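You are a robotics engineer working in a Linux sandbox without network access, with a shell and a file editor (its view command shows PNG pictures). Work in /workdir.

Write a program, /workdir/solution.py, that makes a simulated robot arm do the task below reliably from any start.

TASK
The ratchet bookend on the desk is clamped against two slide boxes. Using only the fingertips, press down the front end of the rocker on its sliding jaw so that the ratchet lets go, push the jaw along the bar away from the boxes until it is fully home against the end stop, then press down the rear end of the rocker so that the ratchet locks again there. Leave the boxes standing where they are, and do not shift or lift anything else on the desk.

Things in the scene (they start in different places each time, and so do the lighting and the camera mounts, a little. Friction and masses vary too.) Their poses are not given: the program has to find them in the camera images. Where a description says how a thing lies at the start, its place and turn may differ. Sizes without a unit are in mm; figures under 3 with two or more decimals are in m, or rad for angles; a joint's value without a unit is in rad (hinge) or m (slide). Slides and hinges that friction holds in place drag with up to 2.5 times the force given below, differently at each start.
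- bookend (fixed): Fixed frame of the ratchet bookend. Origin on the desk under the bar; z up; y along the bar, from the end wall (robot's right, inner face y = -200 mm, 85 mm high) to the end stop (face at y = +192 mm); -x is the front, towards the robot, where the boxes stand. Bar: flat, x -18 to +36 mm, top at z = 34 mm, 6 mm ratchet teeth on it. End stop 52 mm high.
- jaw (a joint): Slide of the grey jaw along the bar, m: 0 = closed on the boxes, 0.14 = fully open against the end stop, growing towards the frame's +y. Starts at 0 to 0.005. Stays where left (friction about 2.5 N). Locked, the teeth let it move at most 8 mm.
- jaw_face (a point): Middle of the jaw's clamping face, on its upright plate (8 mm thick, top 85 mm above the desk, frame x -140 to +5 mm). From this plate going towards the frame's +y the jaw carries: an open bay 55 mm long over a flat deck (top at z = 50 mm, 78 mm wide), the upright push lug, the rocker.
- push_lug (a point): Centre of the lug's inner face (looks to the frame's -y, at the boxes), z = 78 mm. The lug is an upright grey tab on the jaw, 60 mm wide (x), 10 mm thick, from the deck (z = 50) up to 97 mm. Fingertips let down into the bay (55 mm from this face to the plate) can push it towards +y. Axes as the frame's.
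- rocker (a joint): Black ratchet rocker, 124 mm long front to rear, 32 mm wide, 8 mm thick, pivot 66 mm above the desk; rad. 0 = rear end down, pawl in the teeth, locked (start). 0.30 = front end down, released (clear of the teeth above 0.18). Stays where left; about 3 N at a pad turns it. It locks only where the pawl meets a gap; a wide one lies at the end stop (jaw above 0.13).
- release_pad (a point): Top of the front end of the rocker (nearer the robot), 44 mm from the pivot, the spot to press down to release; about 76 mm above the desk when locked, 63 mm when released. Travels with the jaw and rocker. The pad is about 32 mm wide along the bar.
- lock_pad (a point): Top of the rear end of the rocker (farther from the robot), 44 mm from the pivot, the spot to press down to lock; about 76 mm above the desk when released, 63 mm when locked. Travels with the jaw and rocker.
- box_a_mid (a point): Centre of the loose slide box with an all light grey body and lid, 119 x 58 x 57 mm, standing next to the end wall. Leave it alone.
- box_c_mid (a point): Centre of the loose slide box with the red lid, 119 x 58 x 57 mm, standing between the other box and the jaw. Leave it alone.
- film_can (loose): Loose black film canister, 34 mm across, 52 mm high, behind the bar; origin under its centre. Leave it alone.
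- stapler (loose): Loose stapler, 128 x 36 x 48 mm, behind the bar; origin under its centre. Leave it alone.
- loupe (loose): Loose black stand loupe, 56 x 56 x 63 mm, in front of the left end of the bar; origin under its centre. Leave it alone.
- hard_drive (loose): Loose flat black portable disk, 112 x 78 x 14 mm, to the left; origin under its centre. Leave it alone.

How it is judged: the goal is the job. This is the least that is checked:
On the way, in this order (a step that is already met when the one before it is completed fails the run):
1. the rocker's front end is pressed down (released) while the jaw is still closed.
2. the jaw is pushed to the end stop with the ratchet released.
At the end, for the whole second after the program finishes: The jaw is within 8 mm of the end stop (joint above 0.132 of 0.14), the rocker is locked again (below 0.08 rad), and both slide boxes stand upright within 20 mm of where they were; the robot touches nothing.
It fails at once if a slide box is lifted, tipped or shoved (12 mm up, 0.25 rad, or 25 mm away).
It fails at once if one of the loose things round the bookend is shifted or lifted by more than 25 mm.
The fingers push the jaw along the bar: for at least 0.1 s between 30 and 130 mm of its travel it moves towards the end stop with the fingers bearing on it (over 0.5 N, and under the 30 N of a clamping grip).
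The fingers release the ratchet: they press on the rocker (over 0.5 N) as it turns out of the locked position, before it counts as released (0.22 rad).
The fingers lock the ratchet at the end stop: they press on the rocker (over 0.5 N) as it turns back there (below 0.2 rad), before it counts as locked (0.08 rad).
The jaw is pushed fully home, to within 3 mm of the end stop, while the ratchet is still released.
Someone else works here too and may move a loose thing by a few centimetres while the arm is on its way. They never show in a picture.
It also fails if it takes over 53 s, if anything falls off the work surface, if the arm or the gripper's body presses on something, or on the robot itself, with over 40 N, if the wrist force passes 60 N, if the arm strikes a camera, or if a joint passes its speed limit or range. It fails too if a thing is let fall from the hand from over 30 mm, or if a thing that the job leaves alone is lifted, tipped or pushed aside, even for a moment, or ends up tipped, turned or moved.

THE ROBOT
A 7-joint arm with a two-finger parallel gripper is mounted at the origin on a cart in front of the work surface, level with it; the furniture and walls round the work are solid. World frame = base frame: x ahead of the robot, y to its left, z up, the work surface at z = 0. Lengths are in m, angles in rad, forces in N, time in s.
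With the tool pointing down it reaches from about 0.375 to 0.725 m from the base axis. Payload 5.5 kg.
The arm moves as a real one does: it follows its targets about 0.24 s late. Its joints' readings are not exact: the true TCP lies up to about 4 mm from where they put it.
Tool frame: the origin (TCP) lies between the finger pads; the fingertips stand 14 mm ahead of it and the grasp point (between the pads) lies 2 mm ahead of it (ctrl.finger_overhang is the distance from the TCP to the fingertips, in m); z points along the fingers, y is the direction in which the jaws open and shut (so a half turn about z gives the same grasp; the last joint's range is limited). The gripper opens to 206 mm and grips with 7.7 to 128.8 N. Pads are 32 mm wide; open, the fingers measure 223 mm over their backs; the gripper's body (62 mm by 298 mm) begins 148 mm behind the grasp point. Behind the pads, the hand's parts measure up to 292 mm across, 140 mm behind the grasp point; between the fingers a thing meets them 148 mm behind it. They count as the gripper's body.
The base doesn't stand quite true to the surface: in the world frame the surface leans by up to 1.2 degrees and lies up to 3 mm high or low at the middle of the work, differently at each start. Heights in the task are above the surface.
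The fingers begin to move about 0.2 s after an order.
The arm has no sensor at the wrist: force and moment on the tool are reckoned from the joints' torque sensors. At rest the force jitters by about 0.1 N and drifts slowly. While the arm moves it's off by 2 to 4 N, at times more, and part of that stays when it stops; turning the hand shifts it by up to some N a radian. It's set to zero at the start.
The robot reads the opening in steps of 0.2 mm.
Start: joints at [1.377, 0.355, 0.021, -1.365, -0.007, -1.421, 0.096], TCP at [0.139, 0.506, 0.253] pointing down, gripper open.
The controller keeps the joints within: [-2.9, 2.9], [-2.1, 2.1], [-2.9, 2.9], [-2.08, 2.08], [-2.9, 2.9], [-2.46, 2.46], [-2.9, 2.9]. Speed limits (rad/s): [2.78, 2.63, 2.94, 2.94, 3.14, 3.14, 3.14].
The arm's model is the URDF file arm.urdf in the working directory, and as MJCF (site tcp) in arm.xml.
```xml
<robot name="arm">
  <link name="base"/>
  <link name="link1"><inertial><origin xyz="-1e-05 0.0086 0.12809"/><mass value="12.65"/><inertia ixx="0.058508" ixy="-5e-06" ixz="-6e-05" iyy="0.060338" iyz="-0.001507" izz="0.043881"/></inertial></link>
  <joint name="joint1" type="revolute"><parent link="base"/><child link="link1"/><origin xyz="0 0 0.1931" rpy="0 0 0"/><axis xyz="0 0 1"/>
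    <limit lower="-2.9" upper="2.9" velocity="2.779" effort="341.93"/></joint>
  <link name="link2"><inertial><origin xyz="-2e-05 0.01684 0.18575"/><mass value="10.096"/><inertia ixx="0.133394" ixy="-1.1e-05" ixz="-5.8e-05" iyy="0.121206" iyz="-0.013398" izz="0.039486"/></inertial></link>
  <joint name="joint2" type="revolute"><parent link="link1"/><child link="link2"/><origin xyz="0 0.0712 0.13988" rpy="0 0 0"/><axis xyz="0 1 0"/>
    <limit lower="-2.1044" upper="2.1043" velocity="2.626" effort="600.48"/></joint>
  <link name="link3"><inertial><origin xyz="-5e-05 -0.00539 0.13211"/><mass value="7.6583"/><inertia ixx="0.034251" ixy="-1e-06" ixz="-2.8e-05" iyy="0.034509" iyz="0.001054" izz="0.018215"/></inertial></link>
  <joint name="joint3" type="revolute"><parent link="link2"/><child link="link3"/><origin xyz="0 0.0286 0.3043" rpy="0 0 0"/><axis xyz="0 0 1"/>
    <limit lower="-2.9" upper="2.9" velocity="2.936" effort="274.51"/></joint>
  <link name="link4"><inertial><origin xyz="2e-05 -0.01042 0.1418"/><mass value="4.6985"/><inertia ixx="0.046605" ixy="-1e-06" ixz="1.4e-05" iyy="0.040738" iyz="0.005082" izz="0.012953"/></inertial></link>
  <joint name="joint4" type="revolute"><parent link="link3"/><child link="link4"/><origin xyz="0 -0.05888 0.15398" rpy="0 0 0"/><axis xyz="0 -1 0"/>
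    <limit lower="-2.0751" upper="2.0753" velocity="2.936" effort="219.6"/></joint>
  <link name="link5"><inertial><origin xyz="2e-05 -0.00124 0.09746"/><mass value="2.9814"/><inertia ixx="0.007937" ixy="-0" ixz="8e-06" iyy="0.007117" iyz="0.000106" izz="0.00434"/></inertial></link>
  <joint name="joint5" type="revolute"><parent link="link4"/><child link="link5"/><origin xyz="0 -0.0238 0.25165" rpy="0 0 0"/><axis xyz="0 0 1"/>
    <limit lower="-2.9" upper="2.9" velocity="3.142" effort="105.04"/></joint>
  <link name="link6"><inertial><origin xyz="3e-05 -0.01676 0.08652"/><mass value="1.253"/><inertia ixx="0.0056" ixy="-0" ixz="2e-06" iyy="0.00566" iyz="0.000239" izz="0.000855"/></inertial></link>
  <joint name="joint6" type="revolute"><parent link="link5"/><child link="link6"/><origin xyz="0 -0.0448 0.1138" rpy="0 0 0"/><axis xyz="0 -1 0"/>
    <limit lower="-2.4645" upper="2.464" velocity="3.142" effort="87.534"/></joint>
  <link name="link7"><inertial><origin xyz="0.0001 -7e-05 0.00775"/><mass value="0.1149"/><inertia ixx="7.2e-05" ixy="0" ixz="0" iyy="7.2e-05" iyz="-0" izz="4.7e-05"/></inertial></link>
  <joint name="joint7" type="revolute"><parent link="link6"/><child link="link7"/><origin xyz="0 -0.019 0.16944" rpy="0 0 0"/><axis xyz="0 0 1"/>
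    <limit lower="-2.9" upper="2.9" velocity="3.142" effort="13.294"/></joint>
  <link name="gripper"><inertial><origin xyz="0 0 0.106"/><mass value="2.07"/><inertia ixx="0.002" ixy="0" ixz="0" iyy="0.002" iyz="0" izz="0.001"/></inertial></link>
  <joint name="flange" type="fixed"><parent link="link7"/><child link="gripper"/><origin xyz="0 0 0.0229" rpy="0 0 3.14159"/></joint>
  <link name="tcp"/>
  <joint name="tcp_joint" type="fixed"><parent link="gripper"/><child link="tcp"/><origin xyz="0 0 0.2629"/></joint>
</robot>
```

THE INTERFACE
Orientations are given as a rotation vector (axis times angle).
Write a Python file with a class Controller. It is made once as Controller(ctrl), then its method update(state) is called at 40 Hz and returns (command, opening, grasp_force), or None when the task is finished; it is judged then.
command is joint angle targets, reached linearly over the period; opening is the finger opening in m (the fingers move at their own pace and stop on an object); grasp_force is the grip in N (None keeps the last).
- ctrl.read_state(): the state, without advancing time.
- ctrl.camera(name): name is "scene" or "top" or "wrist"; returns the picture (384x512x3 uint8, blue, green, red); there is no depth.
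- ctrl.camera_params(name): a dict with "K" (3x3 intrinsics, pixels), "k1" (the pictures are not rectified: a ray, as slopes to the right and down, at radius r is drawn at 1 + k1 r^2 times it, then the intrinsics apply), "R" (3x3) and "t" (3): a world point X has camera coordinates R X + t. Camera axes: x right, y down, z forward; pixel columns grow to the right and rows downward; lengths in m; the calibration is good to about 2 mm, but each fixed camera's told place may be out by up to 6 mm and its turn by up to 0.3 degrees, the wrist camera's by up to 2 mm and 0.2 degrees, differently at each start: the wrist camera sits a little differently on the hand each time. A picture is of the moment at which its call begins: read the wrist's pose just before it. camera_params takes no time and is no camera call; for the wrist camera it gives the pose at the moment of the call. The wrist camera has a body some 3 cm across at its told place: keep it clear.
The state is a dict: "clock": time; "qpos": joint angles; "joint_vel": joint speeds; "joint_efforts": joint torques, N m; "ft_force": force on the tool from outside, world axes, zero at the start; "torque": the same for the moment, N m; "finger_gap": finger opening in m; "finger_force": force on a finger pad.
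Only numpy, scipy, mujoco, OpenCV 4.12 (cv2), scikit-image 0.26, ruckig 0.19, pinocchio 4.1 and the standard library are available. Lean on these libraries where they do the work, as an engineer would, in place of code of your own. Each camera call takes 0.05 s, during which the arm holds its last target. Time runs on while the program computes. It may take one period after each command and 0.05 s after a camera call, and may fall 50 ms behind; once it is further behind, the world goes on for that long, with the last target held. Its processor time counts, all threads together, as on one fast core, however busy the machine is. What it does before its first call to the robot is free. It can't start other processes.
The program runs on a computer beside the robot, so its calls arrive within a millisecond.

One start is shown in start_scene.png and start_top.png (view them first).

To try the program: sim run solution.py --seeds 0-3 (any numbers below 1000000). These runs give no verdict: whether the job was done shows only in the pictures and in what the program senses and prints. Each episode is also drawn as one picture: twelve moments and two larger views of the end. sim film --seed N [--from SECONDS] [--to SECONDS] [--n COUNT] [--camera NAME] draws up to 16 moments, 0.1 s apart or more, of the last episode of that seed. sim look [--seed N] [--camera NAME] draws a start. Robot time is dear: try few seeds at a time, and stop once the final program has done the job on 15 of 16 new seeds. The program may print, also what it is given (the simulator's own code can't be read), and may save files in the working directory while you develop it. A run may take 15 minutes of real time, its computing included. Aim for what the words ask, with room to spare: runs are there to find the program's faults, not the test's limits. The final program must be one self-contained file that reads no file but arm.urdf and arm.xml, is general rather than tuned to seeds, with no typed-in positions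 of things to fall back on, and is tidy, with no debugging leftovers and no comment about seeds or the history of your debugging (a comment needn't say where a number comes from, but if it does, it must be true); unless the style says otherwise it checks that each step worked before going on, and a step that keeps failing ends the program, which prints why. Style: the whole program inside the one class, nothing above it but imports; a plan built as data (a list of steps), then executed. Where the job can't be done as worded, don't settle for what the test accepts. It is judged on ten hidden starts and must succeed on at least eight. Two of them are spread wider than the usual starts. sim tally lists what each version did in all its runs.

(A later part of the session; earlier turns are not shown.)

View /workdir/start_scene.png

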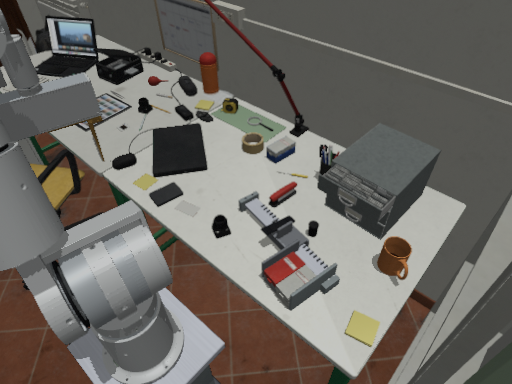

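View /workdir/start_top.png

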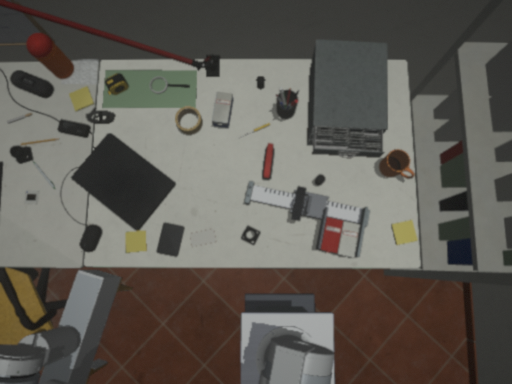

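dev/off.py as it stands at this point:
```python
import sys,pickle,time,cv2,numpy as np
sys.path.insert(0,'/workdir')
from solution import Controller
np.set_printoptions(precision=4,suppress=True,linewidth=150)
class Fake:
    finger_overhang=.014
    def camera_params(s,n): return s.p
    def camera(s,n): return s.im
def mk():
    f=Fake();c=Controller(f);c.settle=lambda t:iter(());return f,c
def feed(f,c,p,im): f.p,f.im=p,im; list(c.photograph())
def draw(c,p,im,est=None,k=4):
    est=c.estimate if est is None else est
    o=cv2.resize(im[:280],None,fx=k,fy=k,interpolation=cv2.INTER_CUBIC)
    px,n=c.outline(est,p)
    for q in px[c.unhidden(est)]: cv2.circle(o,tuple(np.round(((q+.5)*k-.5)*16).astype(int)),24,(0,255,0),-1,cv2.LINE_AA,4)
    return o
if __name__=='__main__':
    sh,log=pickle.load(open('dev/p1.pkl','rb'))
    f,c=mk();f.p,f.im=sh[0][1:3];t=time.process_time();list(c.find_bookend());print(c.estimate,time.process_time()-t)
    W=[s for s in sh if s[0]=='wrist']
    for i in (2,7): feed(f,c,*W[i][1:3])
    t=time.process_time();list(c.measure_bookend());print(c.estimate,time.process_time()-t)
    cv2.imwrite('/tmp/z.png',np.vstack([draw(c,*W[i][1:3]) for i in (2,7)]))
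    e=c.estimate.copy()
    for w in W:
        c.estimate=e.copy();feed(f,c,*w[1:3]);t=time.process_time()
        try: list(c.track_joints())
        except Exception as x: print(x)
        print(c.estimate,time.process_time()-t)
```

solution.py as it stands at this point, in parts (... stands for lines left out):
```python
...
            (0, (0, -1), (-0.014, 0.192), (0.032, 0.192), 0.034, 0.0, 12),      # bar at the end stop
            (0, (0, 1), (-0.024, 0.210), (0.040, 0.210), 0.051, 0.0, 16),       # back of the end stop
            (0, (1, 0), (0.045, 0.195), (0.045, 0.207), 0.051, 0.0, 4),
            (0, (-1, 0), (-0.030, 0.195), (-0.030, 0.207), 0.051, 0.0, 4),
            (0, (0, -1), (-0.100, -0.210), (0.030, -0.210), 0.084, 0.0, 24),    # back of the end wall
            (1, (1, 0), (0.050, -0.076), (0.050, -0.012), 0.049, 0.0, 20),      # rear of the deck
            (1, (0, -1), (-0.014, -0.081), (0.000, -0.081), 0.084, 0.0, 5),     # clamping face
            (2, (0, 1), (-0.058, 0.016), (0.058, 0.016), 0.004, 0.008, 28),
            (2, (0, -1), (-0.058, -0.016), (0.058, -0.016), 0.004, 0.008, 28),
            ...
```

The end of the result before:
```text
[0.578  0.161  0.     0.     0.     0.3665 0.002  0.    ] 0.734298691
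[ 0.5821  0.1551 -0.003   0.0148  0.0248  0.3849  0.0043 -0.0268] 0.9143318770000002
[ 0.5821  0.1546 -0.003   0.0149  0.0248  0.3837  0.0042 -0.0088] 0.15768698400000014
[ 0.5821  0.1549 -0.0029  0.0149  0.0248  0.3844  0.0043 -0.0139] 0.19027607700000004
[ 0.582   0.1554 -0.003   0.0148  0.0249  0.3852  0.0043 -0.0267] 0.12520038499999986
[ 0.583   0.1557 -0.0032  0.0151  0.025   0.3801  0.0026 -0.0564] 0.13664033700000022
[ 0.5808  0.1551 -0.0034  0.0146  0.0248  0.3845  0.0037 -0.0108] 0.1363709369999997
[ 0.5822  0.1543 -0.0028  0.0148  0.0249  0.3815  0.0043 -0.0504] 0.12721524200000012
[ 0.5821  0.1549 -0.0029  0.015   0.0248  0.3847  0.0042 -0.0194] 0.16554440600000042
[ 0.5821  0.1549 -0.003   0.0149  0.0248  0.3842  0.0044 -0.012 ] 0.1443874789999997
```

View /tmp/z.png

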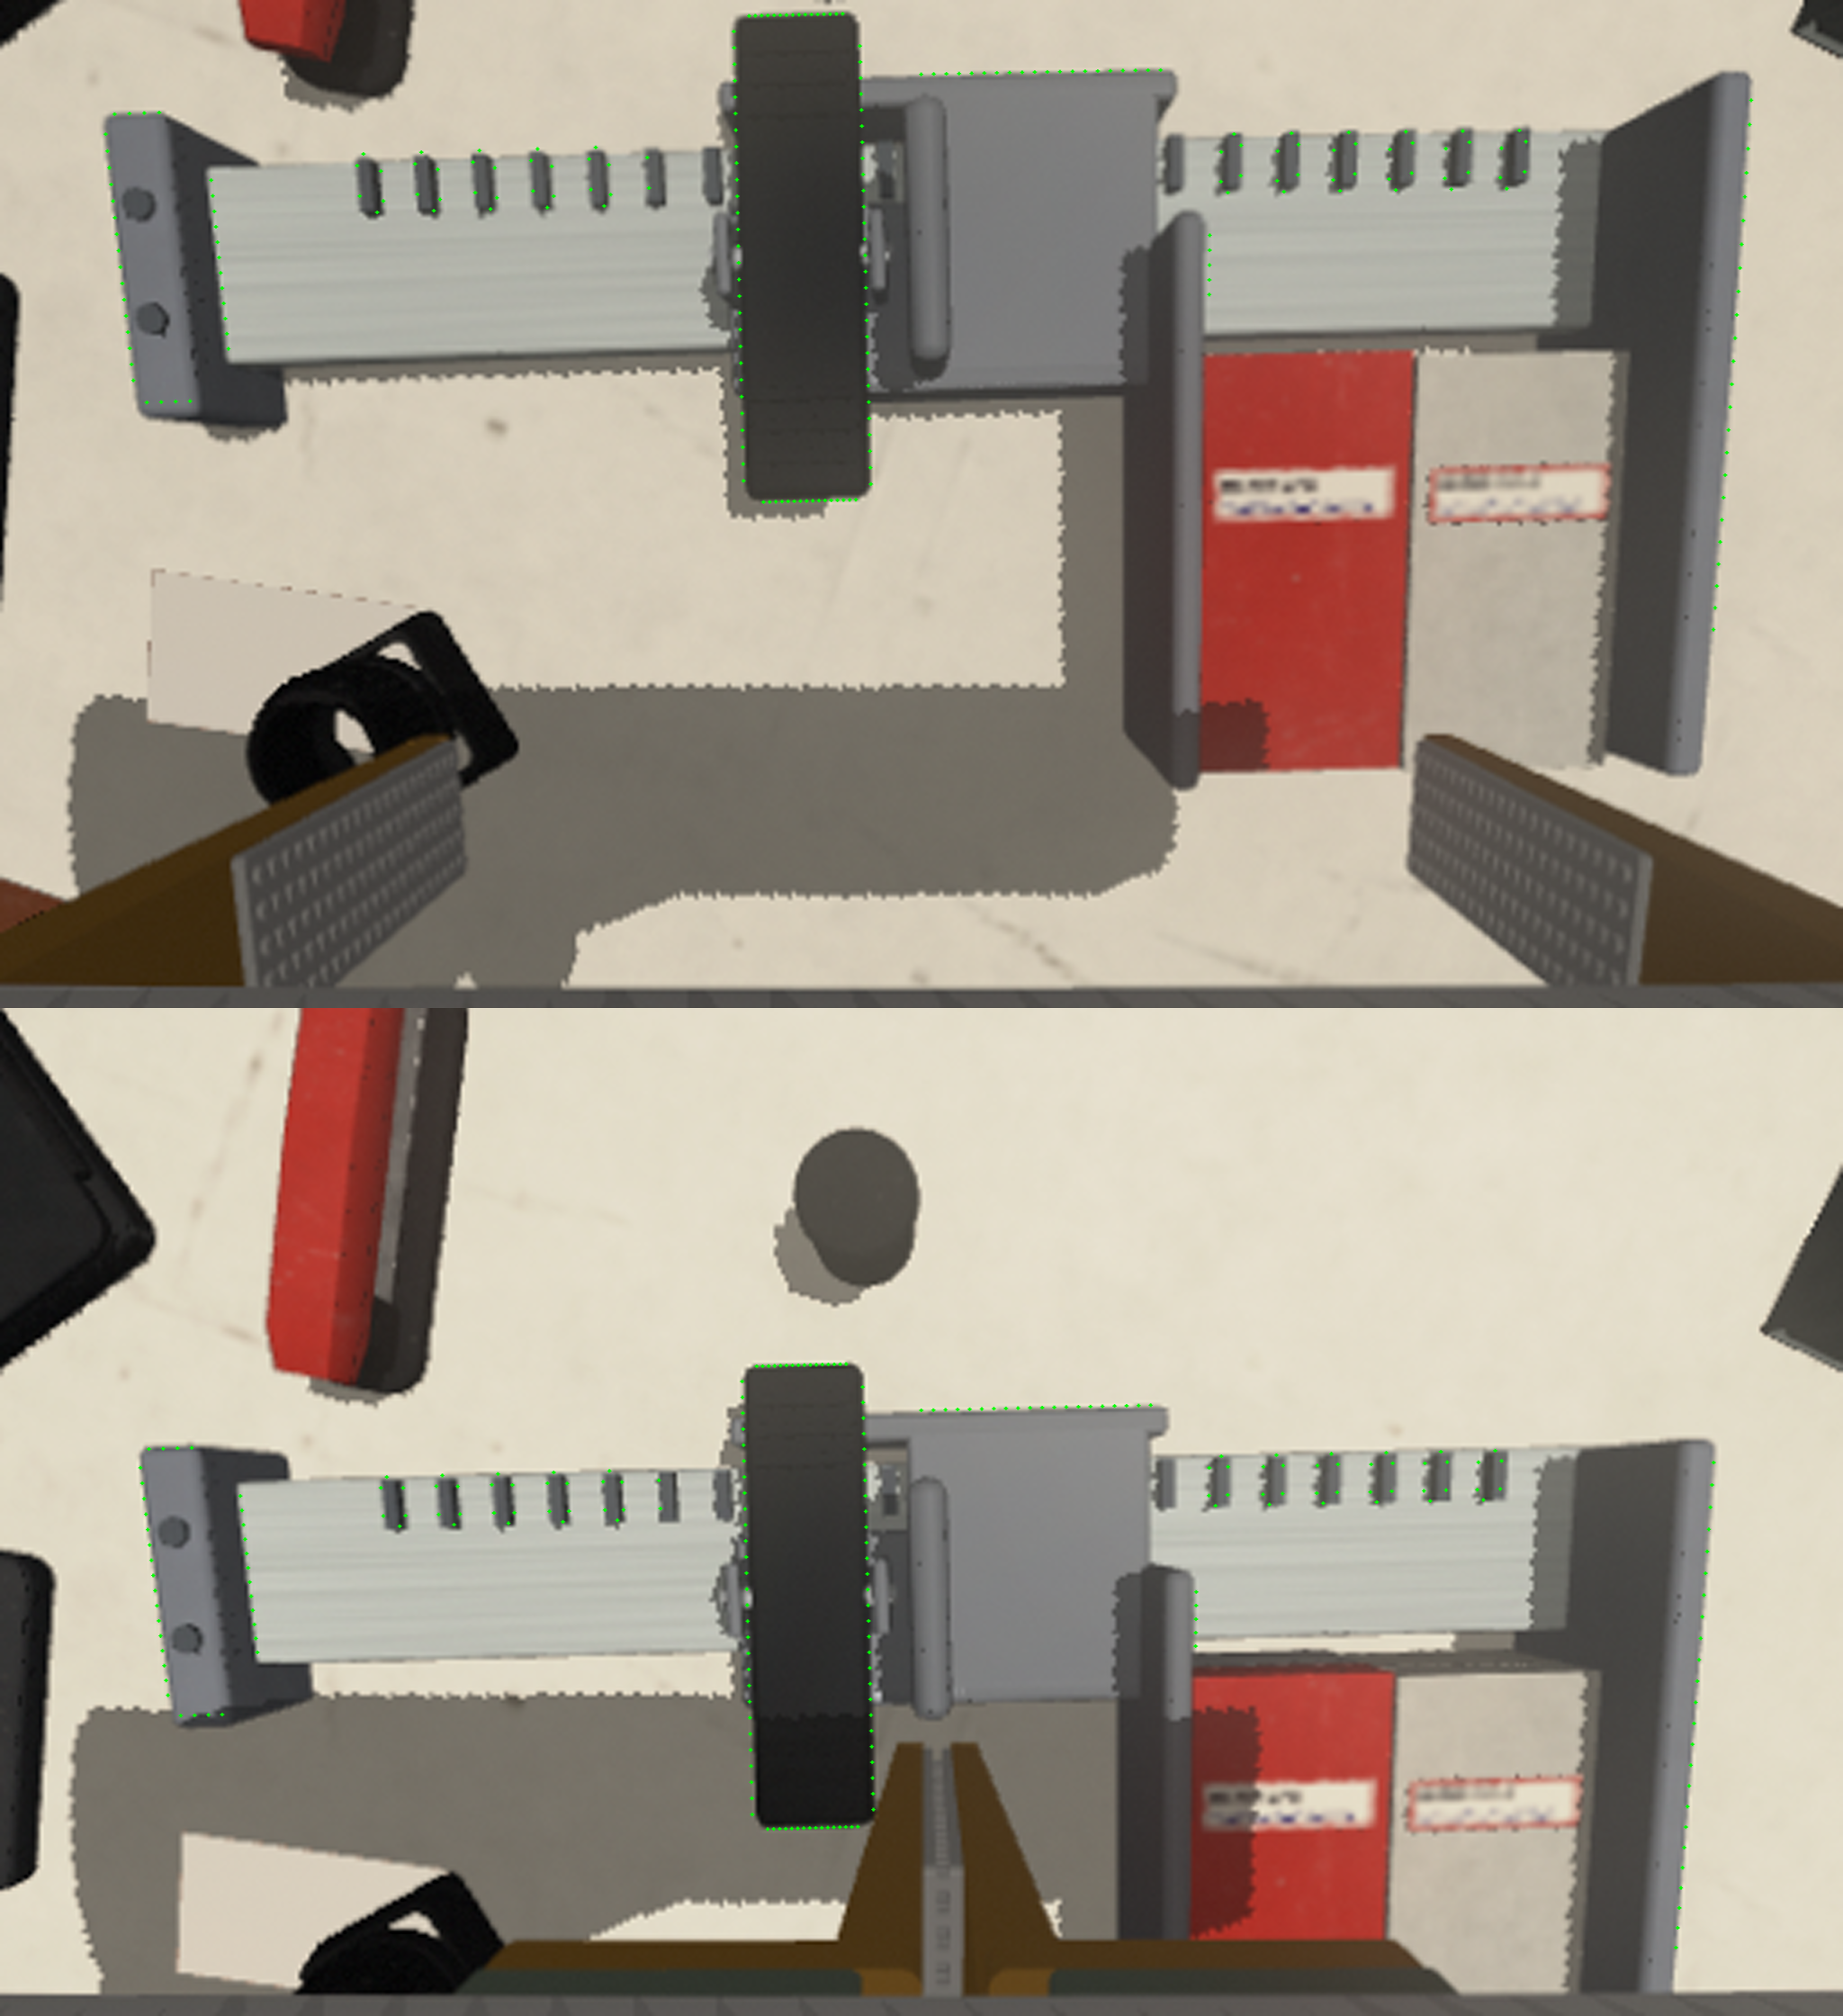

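```bash
cd /workdir; sed -i 's/(-0.030, 0.195), (-0.030, 0.207)/(-0.033, 0.195), (-0.033, 0.207)/; s/(-0.014, -0.081), (0.000, -0.081)/(-0.014, -0.080), (0.000, -0.080)/' solution.py
cat > dev/wrap.txt <<'E'


import pickle, time
_Base = Controller
class _Tap:
    def __init__(s, c, shots): s.c, s.shots, s.finger_overhang = c, shots, c.finger_overhang
    def camera_params(s, n): s.p = s.c.camera_params(n); return s.p
    def camera(s, n):
        im = s.c.camera(n); s.shots.append((n, s.p, im)); return im
class Controller(_Base):
    def __init__(s, ctrl):
        s.shots, s.log, s.ests, s.marks = [], [], [], []
        _Base.__init__(s, _Tap(ctrl, s.shots))
    def stroke(s, stop, **k):
        t = s.state['clock']
        r = yield from _Base.stroke(s, stop, **k)
        s.marks.append((t, s.state['clock'], stop, s.estimate.copy())); print('   beyond %.1f' % (1000 * r)); return r
    def fit(s, *a):
        try: _Base.fit(s, *a)
        finally: s.ests.append((len(s.shots) - 1, s.estimate.copy()))
    def update(s, st):
        r = _Base.update(s, st); s.log.append((st, s.command.copy()))
        if r is None:
            print('   est', np.round(s.estimate, 4))
            pickle.dump((s.shots, s.log, s.ests, s.marks), open('dev/log_%d_%d.pkl' % tuple(np.round(1000 * s.estimate[:2])), 'wb'))
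        return r
E
cat solution.py dev/wrap.txt > dev/t.py; sim run dev/t.py --seeds 1; ls dev
```

```text
seed 1: ran (35.28 s, 1.52 s of it while the program computed)
  peaks (forces smoothed over 0.04 s; joint_speed as a share of its limit): {'wrist_N': 20.27, 'joint_speed': 0.33}
  printed:
      0.6 s  find the bookend: done (jaw 2.0 mm, rocker 0.00 rad)
      5.7 s  measure the bookend: done (jaw 4.2 mm, rocker -0.03 rad)
       beyond -0.3
     13.5 s  release the ratchet: done (jaw 4.1 mm, rocker 0.37 rad)
       beyond 2.9
     25.6 s  push the jaw home: done (jaw 143.0 mm, rocker 0.39 rad)
       beyond 0.6
     34.0 s  lock the ratchet: done (jaw 142.8 mm, rocker -0.01 rad)
       est [ 0.5827  0.1549 -0.0021  0.0067  0.0196  0.3836  0.1428 -0.0081]
seed 1 drawn, picture: /workdir/pics/film_3_1.png
1 run
a.py
geo.py
log_583_155.pkl
off.py
p0.pkl
p0.py
p1.pkl
p1.py
t.py
wrap.txt
```

View /workdir/pics/film_3_1.png

```bash
cd /workdir; cat > dev/show.py <<'E'
from off import *
shots,log,ests,marks=pickle.load(open(sys.argv[1],'rb'))
f,c=mk()
ims=[draw(c,*shots[i][1:],e,3) for i,e in [(1,ests[0][1])]+ests]
while len(ims)%2: ims.append(ims[0]*0)
cv2.imwrite('/tmp/z.png',np.vstack([np.hstack([a[:,150:1400] for a in ims[i:i+2]]) for i in range(0,len(ims),2)]))
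np.set_printoptions(precision=1)
for t0,t1,stop,e in marks:
    R=c.frame_rotation(e);print('--')
    L=[l for l in log if t0<=l[0]['clock']<=t1+.6]
    for k,(st,q) in enumerate(L):
        if k%6==0 or (t1-.4<st['clock']<t1+.4 and k%2==0): print('%.2f'%st['clock'],1000*(c.fingertips(st['qpos'])[0]-stop)@R,1000*(c.fingertips(q)[0]-stop)@R,(st['ft_force']-L[0][0]['ft_force'])@R,st['finger_gap'],st['finger_force'])
E
python3 dev/show.py dev/log_583_155.pkl
```

View /tmp/z.png

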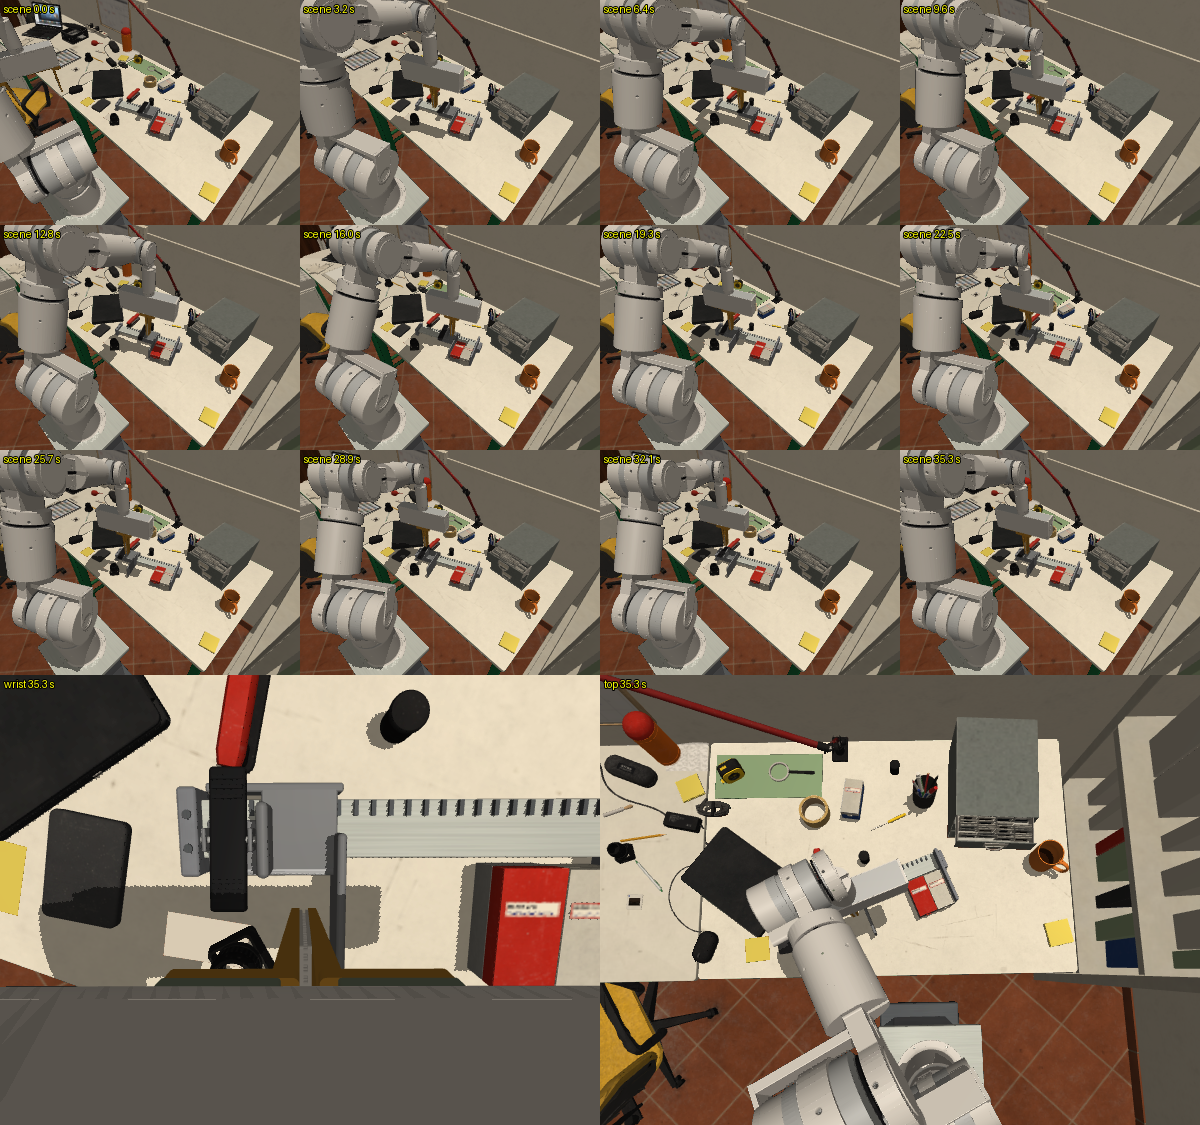

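```text
--
7.34 [-1.4 -0.  25.7] [-0.   0.  23.5] [0. 0. 0.] 0.000378 0.0
7.49 [ 0.3  0.  24.5] [-0.   0.  23.5] [-0.5  0.2  0.6] 0.000378 0.0
7.64 [ 0.6  0.  24.2] [-0.   0.  23.5] [-0.5 -0.2  0.8] 0.000378 0.0
7.79 [ 0.2  0.  23.9] [-0.   0.  23.4] [-0.2 -0.3  1.1] 0.000378 0.0
7.94 [ 0.3  0.  23.8] [-0.   0.  21.4] [-0.1 -0.4  1.4] 0.000378 0.0
8.09 [ 0.3  0.  22.6] [-0.   0.  19.2] [ 0.2 -0.4  2. ] 0.000378 0.0
8.24 [-0.1  0.  20.4] [-0.   0.  16.9] [0.5 0.3 1.6] 0.000378 0.0
8.39 [-0.1 -0.  18.3] [-0.   0.  14.7] [ 0.1 -0.3  1.7] 0.000378 0.0
8.54 [-0.  -0.  16.1] [-0.   0.  12.4] [-0.   0.1  1.8] 0.000378 0.19503316663559644
8.69 [-0.3 -0.  14.1] [-0.   0.  10.2] [-3.2  0.3  6.7] 0.000378 2.5822083340608515
8.84 [-0.7 -0.1 11.7] [-0.   0.   8.3] [-3.6  0.6  7. ] 0.000378 2.5683703209506348
8.99 [-1.   0.1  9.5] [-0.  0.  7.] [-4.1 -0.6  6.1] 0.000378 2.535456591958356
9.14 [-1.2  0.1  7.8] [-0.   0.   6.3] [-4.6 -2.6  6.4] 0.000378 2.54380601199081
9.29 [-1.2  0.1  6.7] [-0.   0.   5.7] [-5.3 -2.1  8.2] 0.000378 3.4733863403448595
9.44 [-1.3  0.1  6. ] [-0.   0.   5.1] [-5.8 -2.5  8.4] 0.000378 3.634157366092836
9.59 [-1.3  0.1  5.4] [-0.   0.   4.5] [-5.5 -2.1  8.7] 0.000378 3.6838596270672497
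9.74 [-1.3  0.1  4.8] [-0.   0.   3.9] [-5.4 -2.   9.3] 0.000378 3.707546475052368
9.89 [-1.3  0.1  4.2] [-0.   0.   3.3] [-5.9 -1.8  8.6] 0.000378 3.71990238705024
10.04 [-1.3  0.1  3.6] [-0.   0.   2.7] [-6.2 -2.2  8.4] 0.000378 3.726069881426873
10.19 [-1.3  0.1  3. ] [-0.   0.   2.1] [-5.5 -2.   8.4] 0.000378 3.7290918710289134
10.34 [-1.3  0.1  2.4] [-0.   0.   1.5] [-5.5 -2.2  8.1] 0.000378 3.7285313084885274
10.49 [-1.3  0.1  1.7] [-0.   0.   0.9] [-5.3 -2.   8.5] 0.000378 3.7252910227562097
10.59 [-1.3  0.1  1.3] [-0.   0.   0.5] [-5.1 -1.9  8.2] 0.000378 3.7218008512175516
10.64 [-1.3  0.1  1.2] [-0.   0.   0.3] [-5.  -2.1  8.1] 0.000378 3.720368133648435
10.69 [-1.3  0.1  0.9] [-0.   0.   0.1] [-4.9 -2.   7.9] 0.000378 3.717750949965648
10.74 [-1.3  0.1  0.8] [-0.   0.  -0.1] [-4.7 -2.3  8.8] 0.000378 4.125929431124948
10.79 [-1.2  0.1  0.6] [-0.   0.  -0.3] [-5.3 -2.3 11.8] 0.000378 5.558847477390145
10.84 [-1.2  0.1  0.5] [-0.   0.  -0.5] [-5.8 -2.1 13.6] 0.000378 6.616906640453274
10.89 [-1.2  0.1  0.4] [-0.   0.  -0.7] [-6.2 -1.8 15.3] 0.000378 7.472252881176615
10.94 [-1.2  0.1  0.3] [-0.   0.   1.3] [-6.8 -1.8 17. ] 0.000378 8.364218126909293
10.99 [-1.2  0.1  0.2] [-0.   0.   1.5] [-6.9 -1.7 18.8] 0.000378 9.349916718628037
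11.04 [-1.2  0.1  0.1] [-0.   0.   2.4] [-6.9 -1.7 19.6] 0.000378 9.7587402449426
11.09 [-1.2  0.1  0.1] [-0.   0.   4.7] [-6.8 -1.7 19.6] 0.000378 9.762053596464284
11.14 [-1.2  0.1  0.1] [-0.   0.   8.5] [-6.7 -1.6 19.7] 0.000378 9.774004685627915
11.19 [-1.2  0.1  0.1] [-0.   0.  13.6] [-6.8 -1.5 19.7] 0.000378 9.770476109656556
11.24 [-1.2  0.1  0.1] [-0.   0.  19.8] [-6.  -1.5 19.2] 0.000378 9.716305966544496
11.29 [-1.5  0.1  0.4] [-0.   0.  26.6] [ 3.4 -3.1  8.7] 0.000378 4.1296964036189365
11.34 [-2.2  0.2  1.6] [-0.   0.  33.6] [ 2.4  0.2 -0.4] 0.000378 0.0
11.39 [-3.7  0.2  4.5] [-0.   0.  40.2] [ 2.4 -0.5 -0.8] 0.000378 0.0
11.54 [-1.8  0.3 23.8] [-0.   0.  53.4] [ 1.4  0.1 -0.6] 0.000378 0.0
--
15.30 [  -1.2 -153.3    2.1] [  -0.  -153.4    0. ] [0. 0. 0.] 0.000378 0.0
15.45 [   0.5 -153.5    1.3] [  -0.  -153.4    0. ] [ 0.7 -1.   1.2] 0.000378 0.0
15.60 [   0.5 -153.5    0.9] [  -0.  -153.4    0. ] [ 0.2 -1.   0.8] 0.000378 0.0
15.75 [   0.3 -153.4    0.6] [  -0.  -153.4    0. ] [-0.1 -0.5  1. ] 0.000378 0.0
15.90 [   0.1 -153.4    0.1] [  -0.  -151.4   -0. ] [-0.2 -0.4  0.5] 0.000378 0.0
16.05 [  -0.  -152.7   -0.2] [  -0.  -146.1   -0. ] [-0.8 -0.6  1.2] 0.000378 0.0
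16.20 [  -0.4 -149.3   -1.1] [  -0.  -138.6   -0. ] [-1.2 -1.   1.6] 0.000378 0.0
16.35 [  -1.1 -143.2   -2.6] [  -0.  -131.1   -0. ] [-0.5 -1.   1.4] 0.000378 0.0
16.50 [  -1.2 -136.    -2.6] [  -0.  -123.6   -0. ] [ 0.1 -7.3 -5. ] 0.000378 4.935344874684233
16.65 [  -0.9 -129.2   -1.3] [  -0.  -116.1   -0. ] [-0.9 -5.1 -3.2] 0.000378 2.814828256960027
16.80 [  -0.9 -122.    -1.1] [  -0.  -108.6   -0. ] [-1.6 -6.4 -3.2] 0.000378 2.8283756306336727
16.95 [  -0.9 -114.6   -1.1] [  -0.  -101.1   -0. ] [-1.2 -5.7 -4.7] 0.000378 2.8196627669240115
17.10 [  -0.8 -107.3   -1.1] [ -0.  -93.6  -0. ] [-0.3 -5.8 -3.8] 0.000378 2.8296985653196316
17.25 [ -0.8 -99.9  -1.1] [ -0.  -86.1  -0. ] [ 0.2 -5.  -3.5] 0.000378 2.828188911844336
17.40 [ -0.8 -92.5  -1.1] [ -0.  -78.6  -0. ] [ 0.7 -6.3 -4.2] 0.000378 2.8269978823664133
17.55 [ -0.7 -85.2  -1. ] [ -0.  -71.1  -0. ] [ 0.5 -5.9 -4.1] 0.000378 2.826438613847131
17.70 [ -0.7 -77.8  -1. ] [ -0.  -63.6  -0. ] [ 0.8 -5.2 -5.1] 0.000378 2.8261258931161137
17.85 [ -0.7 -70.4  -1. ] [ -0.  -56.1  -0. ] [ 2.1 -4.6 -3.4] 0.000378 2.825221049206448
18.00 [ -0.7 -63.1  -1. ] [ -0.  -48.6  -0. ] [ 0.4 -5.1 -3.6] 0.000378 2.8250184442003956
18.15 [ -0.6 -55.7  -1. ] [ -0.  -41.1  -0. ] [ 0.8 -6.8 -3.3] 0.000378 2.82443673509988
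18.30 [ -0.6 -48.3  -1. ] [ -0.  -33.6  -0. ] [ 1.  -7.7 -3.3] 0.000378 2.8240646989797824
18.45 [ -0.6 -40.9  -0.9] [ -0.  -26.1  -0. ] [-0.9 -6.5 -3.3] 0.000378 2.8241192449786467
18.60 [ -0.6 -33.6  -0.9] [ -0.  -18.8  -0. ] [ 0.3 -6.5 -4.2] 0.000378 2.823184420724374
18.75 [ -0.6 -26.2  -1. ] [ -0.  -13.6  -0. ] [ 3.4 -7.7 -4. ] 0.000378 2.8140352411719505
18.90 [ -0.5 -19.8  -1.1] [ -0.  -10.4  -0. ] [ 2.9 -7.7 -2. ] 0.000378 2.781935394532411
19.05 [ -0.6 -15.3  -1.1] [-0.  -8.4 -0. ] [ 5.  -8.1 -1.8] 0.000378 2.7533871743980853
19.20 [ -0.6 -12.4  -1.2] [-0.  -7.1 -0. ] [ 4.9 -7.9  0.8] 0.000378 2.7532815316408232
19.35 [ -0.6 -10.6  -1.2] [-0.  -6.3 -0. ] [ 7.6 -7.9  0.8] 0.000378 2.746989300496807
19.50 [-0.7 -9.5 -1.2] [-0.  -5.7 -0. ] [ 7.2 -8.3  1.9] 0.000378 2.7476882946632486
19.65 [-0.7 -8.7 -1.2] [-0.  -5.1 -0. ] [ 7.  -8.1  2.1] 0.000378 2.7461601911647904
19.80 [-0.7 -8.1 -1.2] [-0.  -4.5 -0. ] [ 6.4 -8.4  2.1] 0.000378 2.749392372038244
19.95 [-0.7 -7.5 -1.2] [-0.  -3.9 -0. ] [ 6.5 -8.4  2.2] 0.000378 2.757514076071601
20.10 [-0.8 -6.9 -1.2] [-0.  -3.3 -0. ] [ 6.4 -8.4  1.8] 0.000378 2.7674772081616084
20.25 [-0.8 -6.4 -1.3] [-0.  -2.7 -0. ] [ 6.4 -8.4  2. ] 0.000378 2.7624463003650135
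20.40 [-0.8 -5.8 -1.3] [-0.  -2.1 -0. ] [ 6.1 -8.1  1.7] 0.000378 2.756710977096759
20.55 [-0.9 -5.2 -1.3] [-0.  -1.5 -0. ] [ 6.8 -8.4  1.9] 0.000378 2.7602302514031862
20.70 [-0.9 -4.6 -1.3] [-0.  -0.9 -0. ] [ 6.2 -8.7  2.9] 0.000378 2.758362986019165
20.85 [-0.9 -4.  -1.3] [-0.  -0.3 -0. ] [ 6.  -8.9  2.5] 0.000378 2.764379152713161
21.00 [-1.  -3.4 -1.3] [-0.   0.3 -0. ] [ 6.3 -8.8  2.7] 0.000378 2.77686292641647
21.15 [-1.  -2.8 -1.3] [-0.   0.9 -0. ] [ 6.  -9.2  2.2] 0.000378 2.7612809998578314
21.30 [-1.  -2.2 -1.3] [-0.   1.5 -0. ] [ 6.7 -8.7  2.5] 0.000378 2.7713434424344996
21.45 [-1.1 -1.7 -1.3] [-0.   2.1 -0. ] [ 6.5 -8.6  2.7] 0.000378 2.765665136992652
21.60 [-1.1 -1.1 -1.3] [-0.   2.7 -0. ] [ 6.8 -8.6  2.9] 0.000378 2.762756550980612
21.75 [-1.1 -0.5 -1.3] [-0.   3.3 -0. ] [ 6.7 -8.3  3.1] 0.000378 2.7637627532010356
21.90 [-1.2  0.1 -1.4] [-0.   3.9 -0. ] [ 6.9 -7.9  3.5] 0.000378 2.7633860198079674
22.05 [-1.2  0.7 -1.4] [-0.   4.5 -0. ] [ 6.7 -8.3  2.8] 0.000378 2.7649009397384816
22.20 [-1.2  1.3 -1.4] [-0.   5.1 -0. ] [ 6.5 -8.2  3. ] 0.000378 2.769387862003896
22.35 [-1.3  1.9 -1.4] [-0.   5.7 -0. ] [ 6.5 -8.   3.4] 0.000378 2.765138347787115
22.40 [-1.3  2.  -1.4] [-0.   5.9 -0. ] [ 6.6 -7.7  3.3] 0.000378 2.771955730120226
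22.45 [-1.3  2.2 -1.4] [-0.   6.1 -0. ] [ 6.6 -7.9  3. ] 0.000378 2.770780534192454
22.50 [-1.3  2.4 -1.4] [-0.   6.3 -0. ] [ 6.6 -7.8  3.4] 0.000378 2.777319627043653
22.55 [-1.3  2.6 -1.4] [-0.   6.5 -0. ] [ 6.6 -7.7  3.5] 0.000378 2.76694917778741
22.60 [-1.3  2.8 -1.4] [-0.   6.7 -0. ] [ 6.4 -7.2  3.7] 0.000378 2.816427384874487
22.65 [-1.3  2.9 -1.4] [-0.   6.9 -0. ] [  7.7 -13.3   2.3] 0.000378 5.765123092887734
22.70 [-1.3  2.9 -1.4] [-0.   7.1 -0. ] [  8.  -14.9   2.1] 0.000378 6.484091400667467
22.75 [-1.3  2.9 -1.4] [-0.   1.9 -0. ] [  8.2 -15.5   2. ] 0.000378 6.82446467392765
22.80 [-1.3  2.9 -1.4] [-0.   1.5 -0. ] [  8.4 -16.6   1.8] 0.000378 7.435626134047197
22.85 [-1.3  2.9 -1.4] [-0.   0.3 -0. ] [  8.4 -16.8   1.7] 0.000378 7.326019813858693
22.90 [-1.3  2.9 -1.4] [-0.  -1.7 -0. ] [  8.6 -16.6   2. ] 0.000378 7.355715367411904
22.95 [-1.3  2.9 -1.4] [-0.  -4.6 -0. ] [  9.3 -16.4   1.8] 0.000378 7.397166733790073
23.00 [-1.3  2.8 -1.4] [-0.  -7.8 -0. ] [ 7.4 -8.8  3.2] 0.000378 3.8044645914885677
23.05 [-1.4  2.4 -1.4] [ -0. -11.  -0.] [-0.   0.1  2.6] 0.000378 0.0
23.10 [-1.4  1.5 -1.4] [ -0.  -13.9  -0. ] [0.3 0.3 3.3] 0.000378 0.0
23.25 [-1.1 -5.9 -1.5] [ -0.  -17.5  -0. ] [ 1.1 -0.9  2. ] 0.000378 0.0
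--
27.45 [-2.  -0.3 25.6] [-0.  -0.  23.5] [0. 0. 0.] 0.000378 0.0
27.60 [ 0.   0.2 24.5] [-0.  -0.  23.5] [-0.4 -0.3  1.4] 0.000378 0.0
27.75 [ 0.5  0.2 24.3] [-0.  -0.  23.5] [-0.4 -0.1  1.9] 0.000378 0.0
27.90 [ 0.1  0.1 23.9] [-0.  -0.  23.4] [-0.1 -0.1  1.6] 0.000378 0.0
28.05 [ 0.2  0.2 23.8] [-0.  -0.  21.4] [ 0.3 -0.2  1.8] 0.000378 0.0
28.20 [ 0.3  0.2 22.7] [-0.  -0.  19.2] [ 0.8 -0.1  1.5] 0.000378 0.0
28.35 [-0.1  0.1 20.4] [-0.  -0.  16.9] [ 1.  -1.   1.8] 0.000378 0.0
28.50 [-0.1  0.1 18.3] [-0.  -0.  14.7] [ 0.5 -1.6  1.9] 0.000378 0.0
28.65 [-0.   0.1 16.1] [-0.  -0.  12.4] [ 0.2 -1.3  1.4] 0.000378 0.0
28.80 [ 0.2  0.  14.1] [-0.  -0.  10.2] [ 0.2 -1.1  5.8] 0.000378 2.234148296993226
28.95 [ 0.5  0.  12.1] [-0.  -0.   8.3] [ 2.1 -0.1  5. ] 0.000378 2.347248268488329
29.10 [0.8 0.  9.9] [-0. -0.  7.] [5.5 0.2 5.6] 0.000378 2.497297413647175
29.25 [1.  0.1 8.3] [-0.  -0.   6.3] [7.  0.  5.9] 0.000378 2.534115535190722
29.40 [1.1 0.1 7.2] [-0.  -0.   5.7] [ 6.7 -0.1  5.8] 0.000378 2.5060822480008937
29.55 [1.2 0.  6.5] [-0.  -0.   5.1] [7.  0.4 6.6] 0.000378 2.4843542317830725
29.70 [ 1.2 -0.   5.9] [-0.  -0.   4.5] [7.1 0.6 6.6] 0.000378 2.5578775140456855
29.85 [ 1.3 -0.   5.4] [-0.  -0.   3.9] [6.7 0.6 8.4] 0.000378 3.5574994849031327
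30.00 [ 1.3 -0.   4.9] [-0.  -0.   3.3] [6.4 0.8 8.8] 0.000378 3.809213485874352
30.15 [1.4 0.  4.3] [-0.  -0.   2.7] [5.9 0.8 9.4] 0.000378 3.8873547808543663
30.30 [1.4 0.  3.7] [-0.  -0.   2.1] [6.3 1.1 9. ] 0.000378 3.9233128087653313
30.45 [ 1.4 -0.   3.1] [-0.  -0.   1.5] [7.2 1.5 8.9] 0.000378 3.944128353323322
30.60 [ 1.4 -0.   2.5] [-0.  -0.   0.9] [7.4 1.6 8.8] 0.000378 3.9551935118902293
30.75 [ 1.4 -0.   1.9] [-0.  -0.   0.3] [7.2 1.9 8.8] 0.000378 3.963343265252206
30.90 [ 1.4 -0.   1.3] [-0.  -0.  -0.3] [7.3 1.3 8.6] 0.000378 3.965793899451455
31.05 [ 1.4 -0.   0.7] [-0.  -0.  -0.9] [7.1 1.3 8.4] 0.000378 3.966021429850457
31.15 [ 1.4 -0.   0.3] [-0.  -0.  -1.3] [7.1 1.7 8.6] 0.000378 3.963982694144761
31.20 [ 1.4 -0.   0.1] [-0.  -0.  -1.5] [7.1 1.6 8.8] 0.000378 3.9624639085047875
31.25 [ 1.4 -0.  -0.1] [-0.  -0.  -1.7] [7.  1.4 8.6] 0.000378 3.9607476066760228
31.30 [ 1.4 -0.  -0.3] [-0.  -0.  -1.9] [ 6.4  0.9 11.4] 0.000378 5.321759558073325
31.35 [ 1.4 -0.  -0.4] [-0.  -0.  -2.1] [ 5.9  1.2 13.5] 0.000378 6.31821783556461
31.40 [ 1.4 -0.  -0.5] [-0.  -0.  -2.3] [ 5.3  1.  14.6] 0.000378 6.9079332013075145
31.45 [ 1.5 -0.  -0.5] [-0.  -0.  -2.5] [ 4.6  1.1 16.2] 0.000378 7.549637876431063
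31.50 [ 1.5 -0.  -0.6] [-0.  -0.   0.4] [ 4.1  0.9 18. ] 0.000378 8.368466482448866
31.55 [ 1.5 -0.  -0.7] [-0.  -0.   0.6] [ 3.8  1.  19.9] 0.000378 9.247416039223992
31.60 [ 1.5 -0.  -0.7] [-0.  -0.   1.6] [ 3.7  1.2 20.4] 0.000378 9.493316227233493
31.65 [ 1.5 -0.  -0.7] [-0.  -0.   3.9] [ 3.8  1.5 20.6] 0.000378 9.546246201701933
31.70 [ 1.5 -0.  -0.7] [-0.  -0.   7.7] [ 3.7  1.2 20.6] 0.000378 9.55476105420928
31.75 [ 1.5 -0.  -0.7] [-0.  -0.  12.9] [ 3.9  1.2 20.3] 0.000378 9.548992283584994
31.80 [ 1.4 -0.  -0.7] [-0.  -0.  19.2] [ 5.9  1.6 18.8] 0.000378 9.17030014461318
31.85 [ 1.1 -0.1 -0.3] [-0.  -0.  26.2] [8.1 1.6 6.2] 0.000378 2.636651338106333
31.90 [-1.1 -0.5  0.6] [-0.  -0.  33.3] [ 1.   0.6 -0.6] 0.000378 0.0
31.95 [-3.9 -1.1  2.9] [-0.  -0.  39.9] [ 0.3  0.8 -0.9] 0.000378 0.0
32.10 [-2.4 -0.7 22.2] [-0.  -0.  53.4] [-0.1 -0.6  0.3] 0.000378 0.0
```

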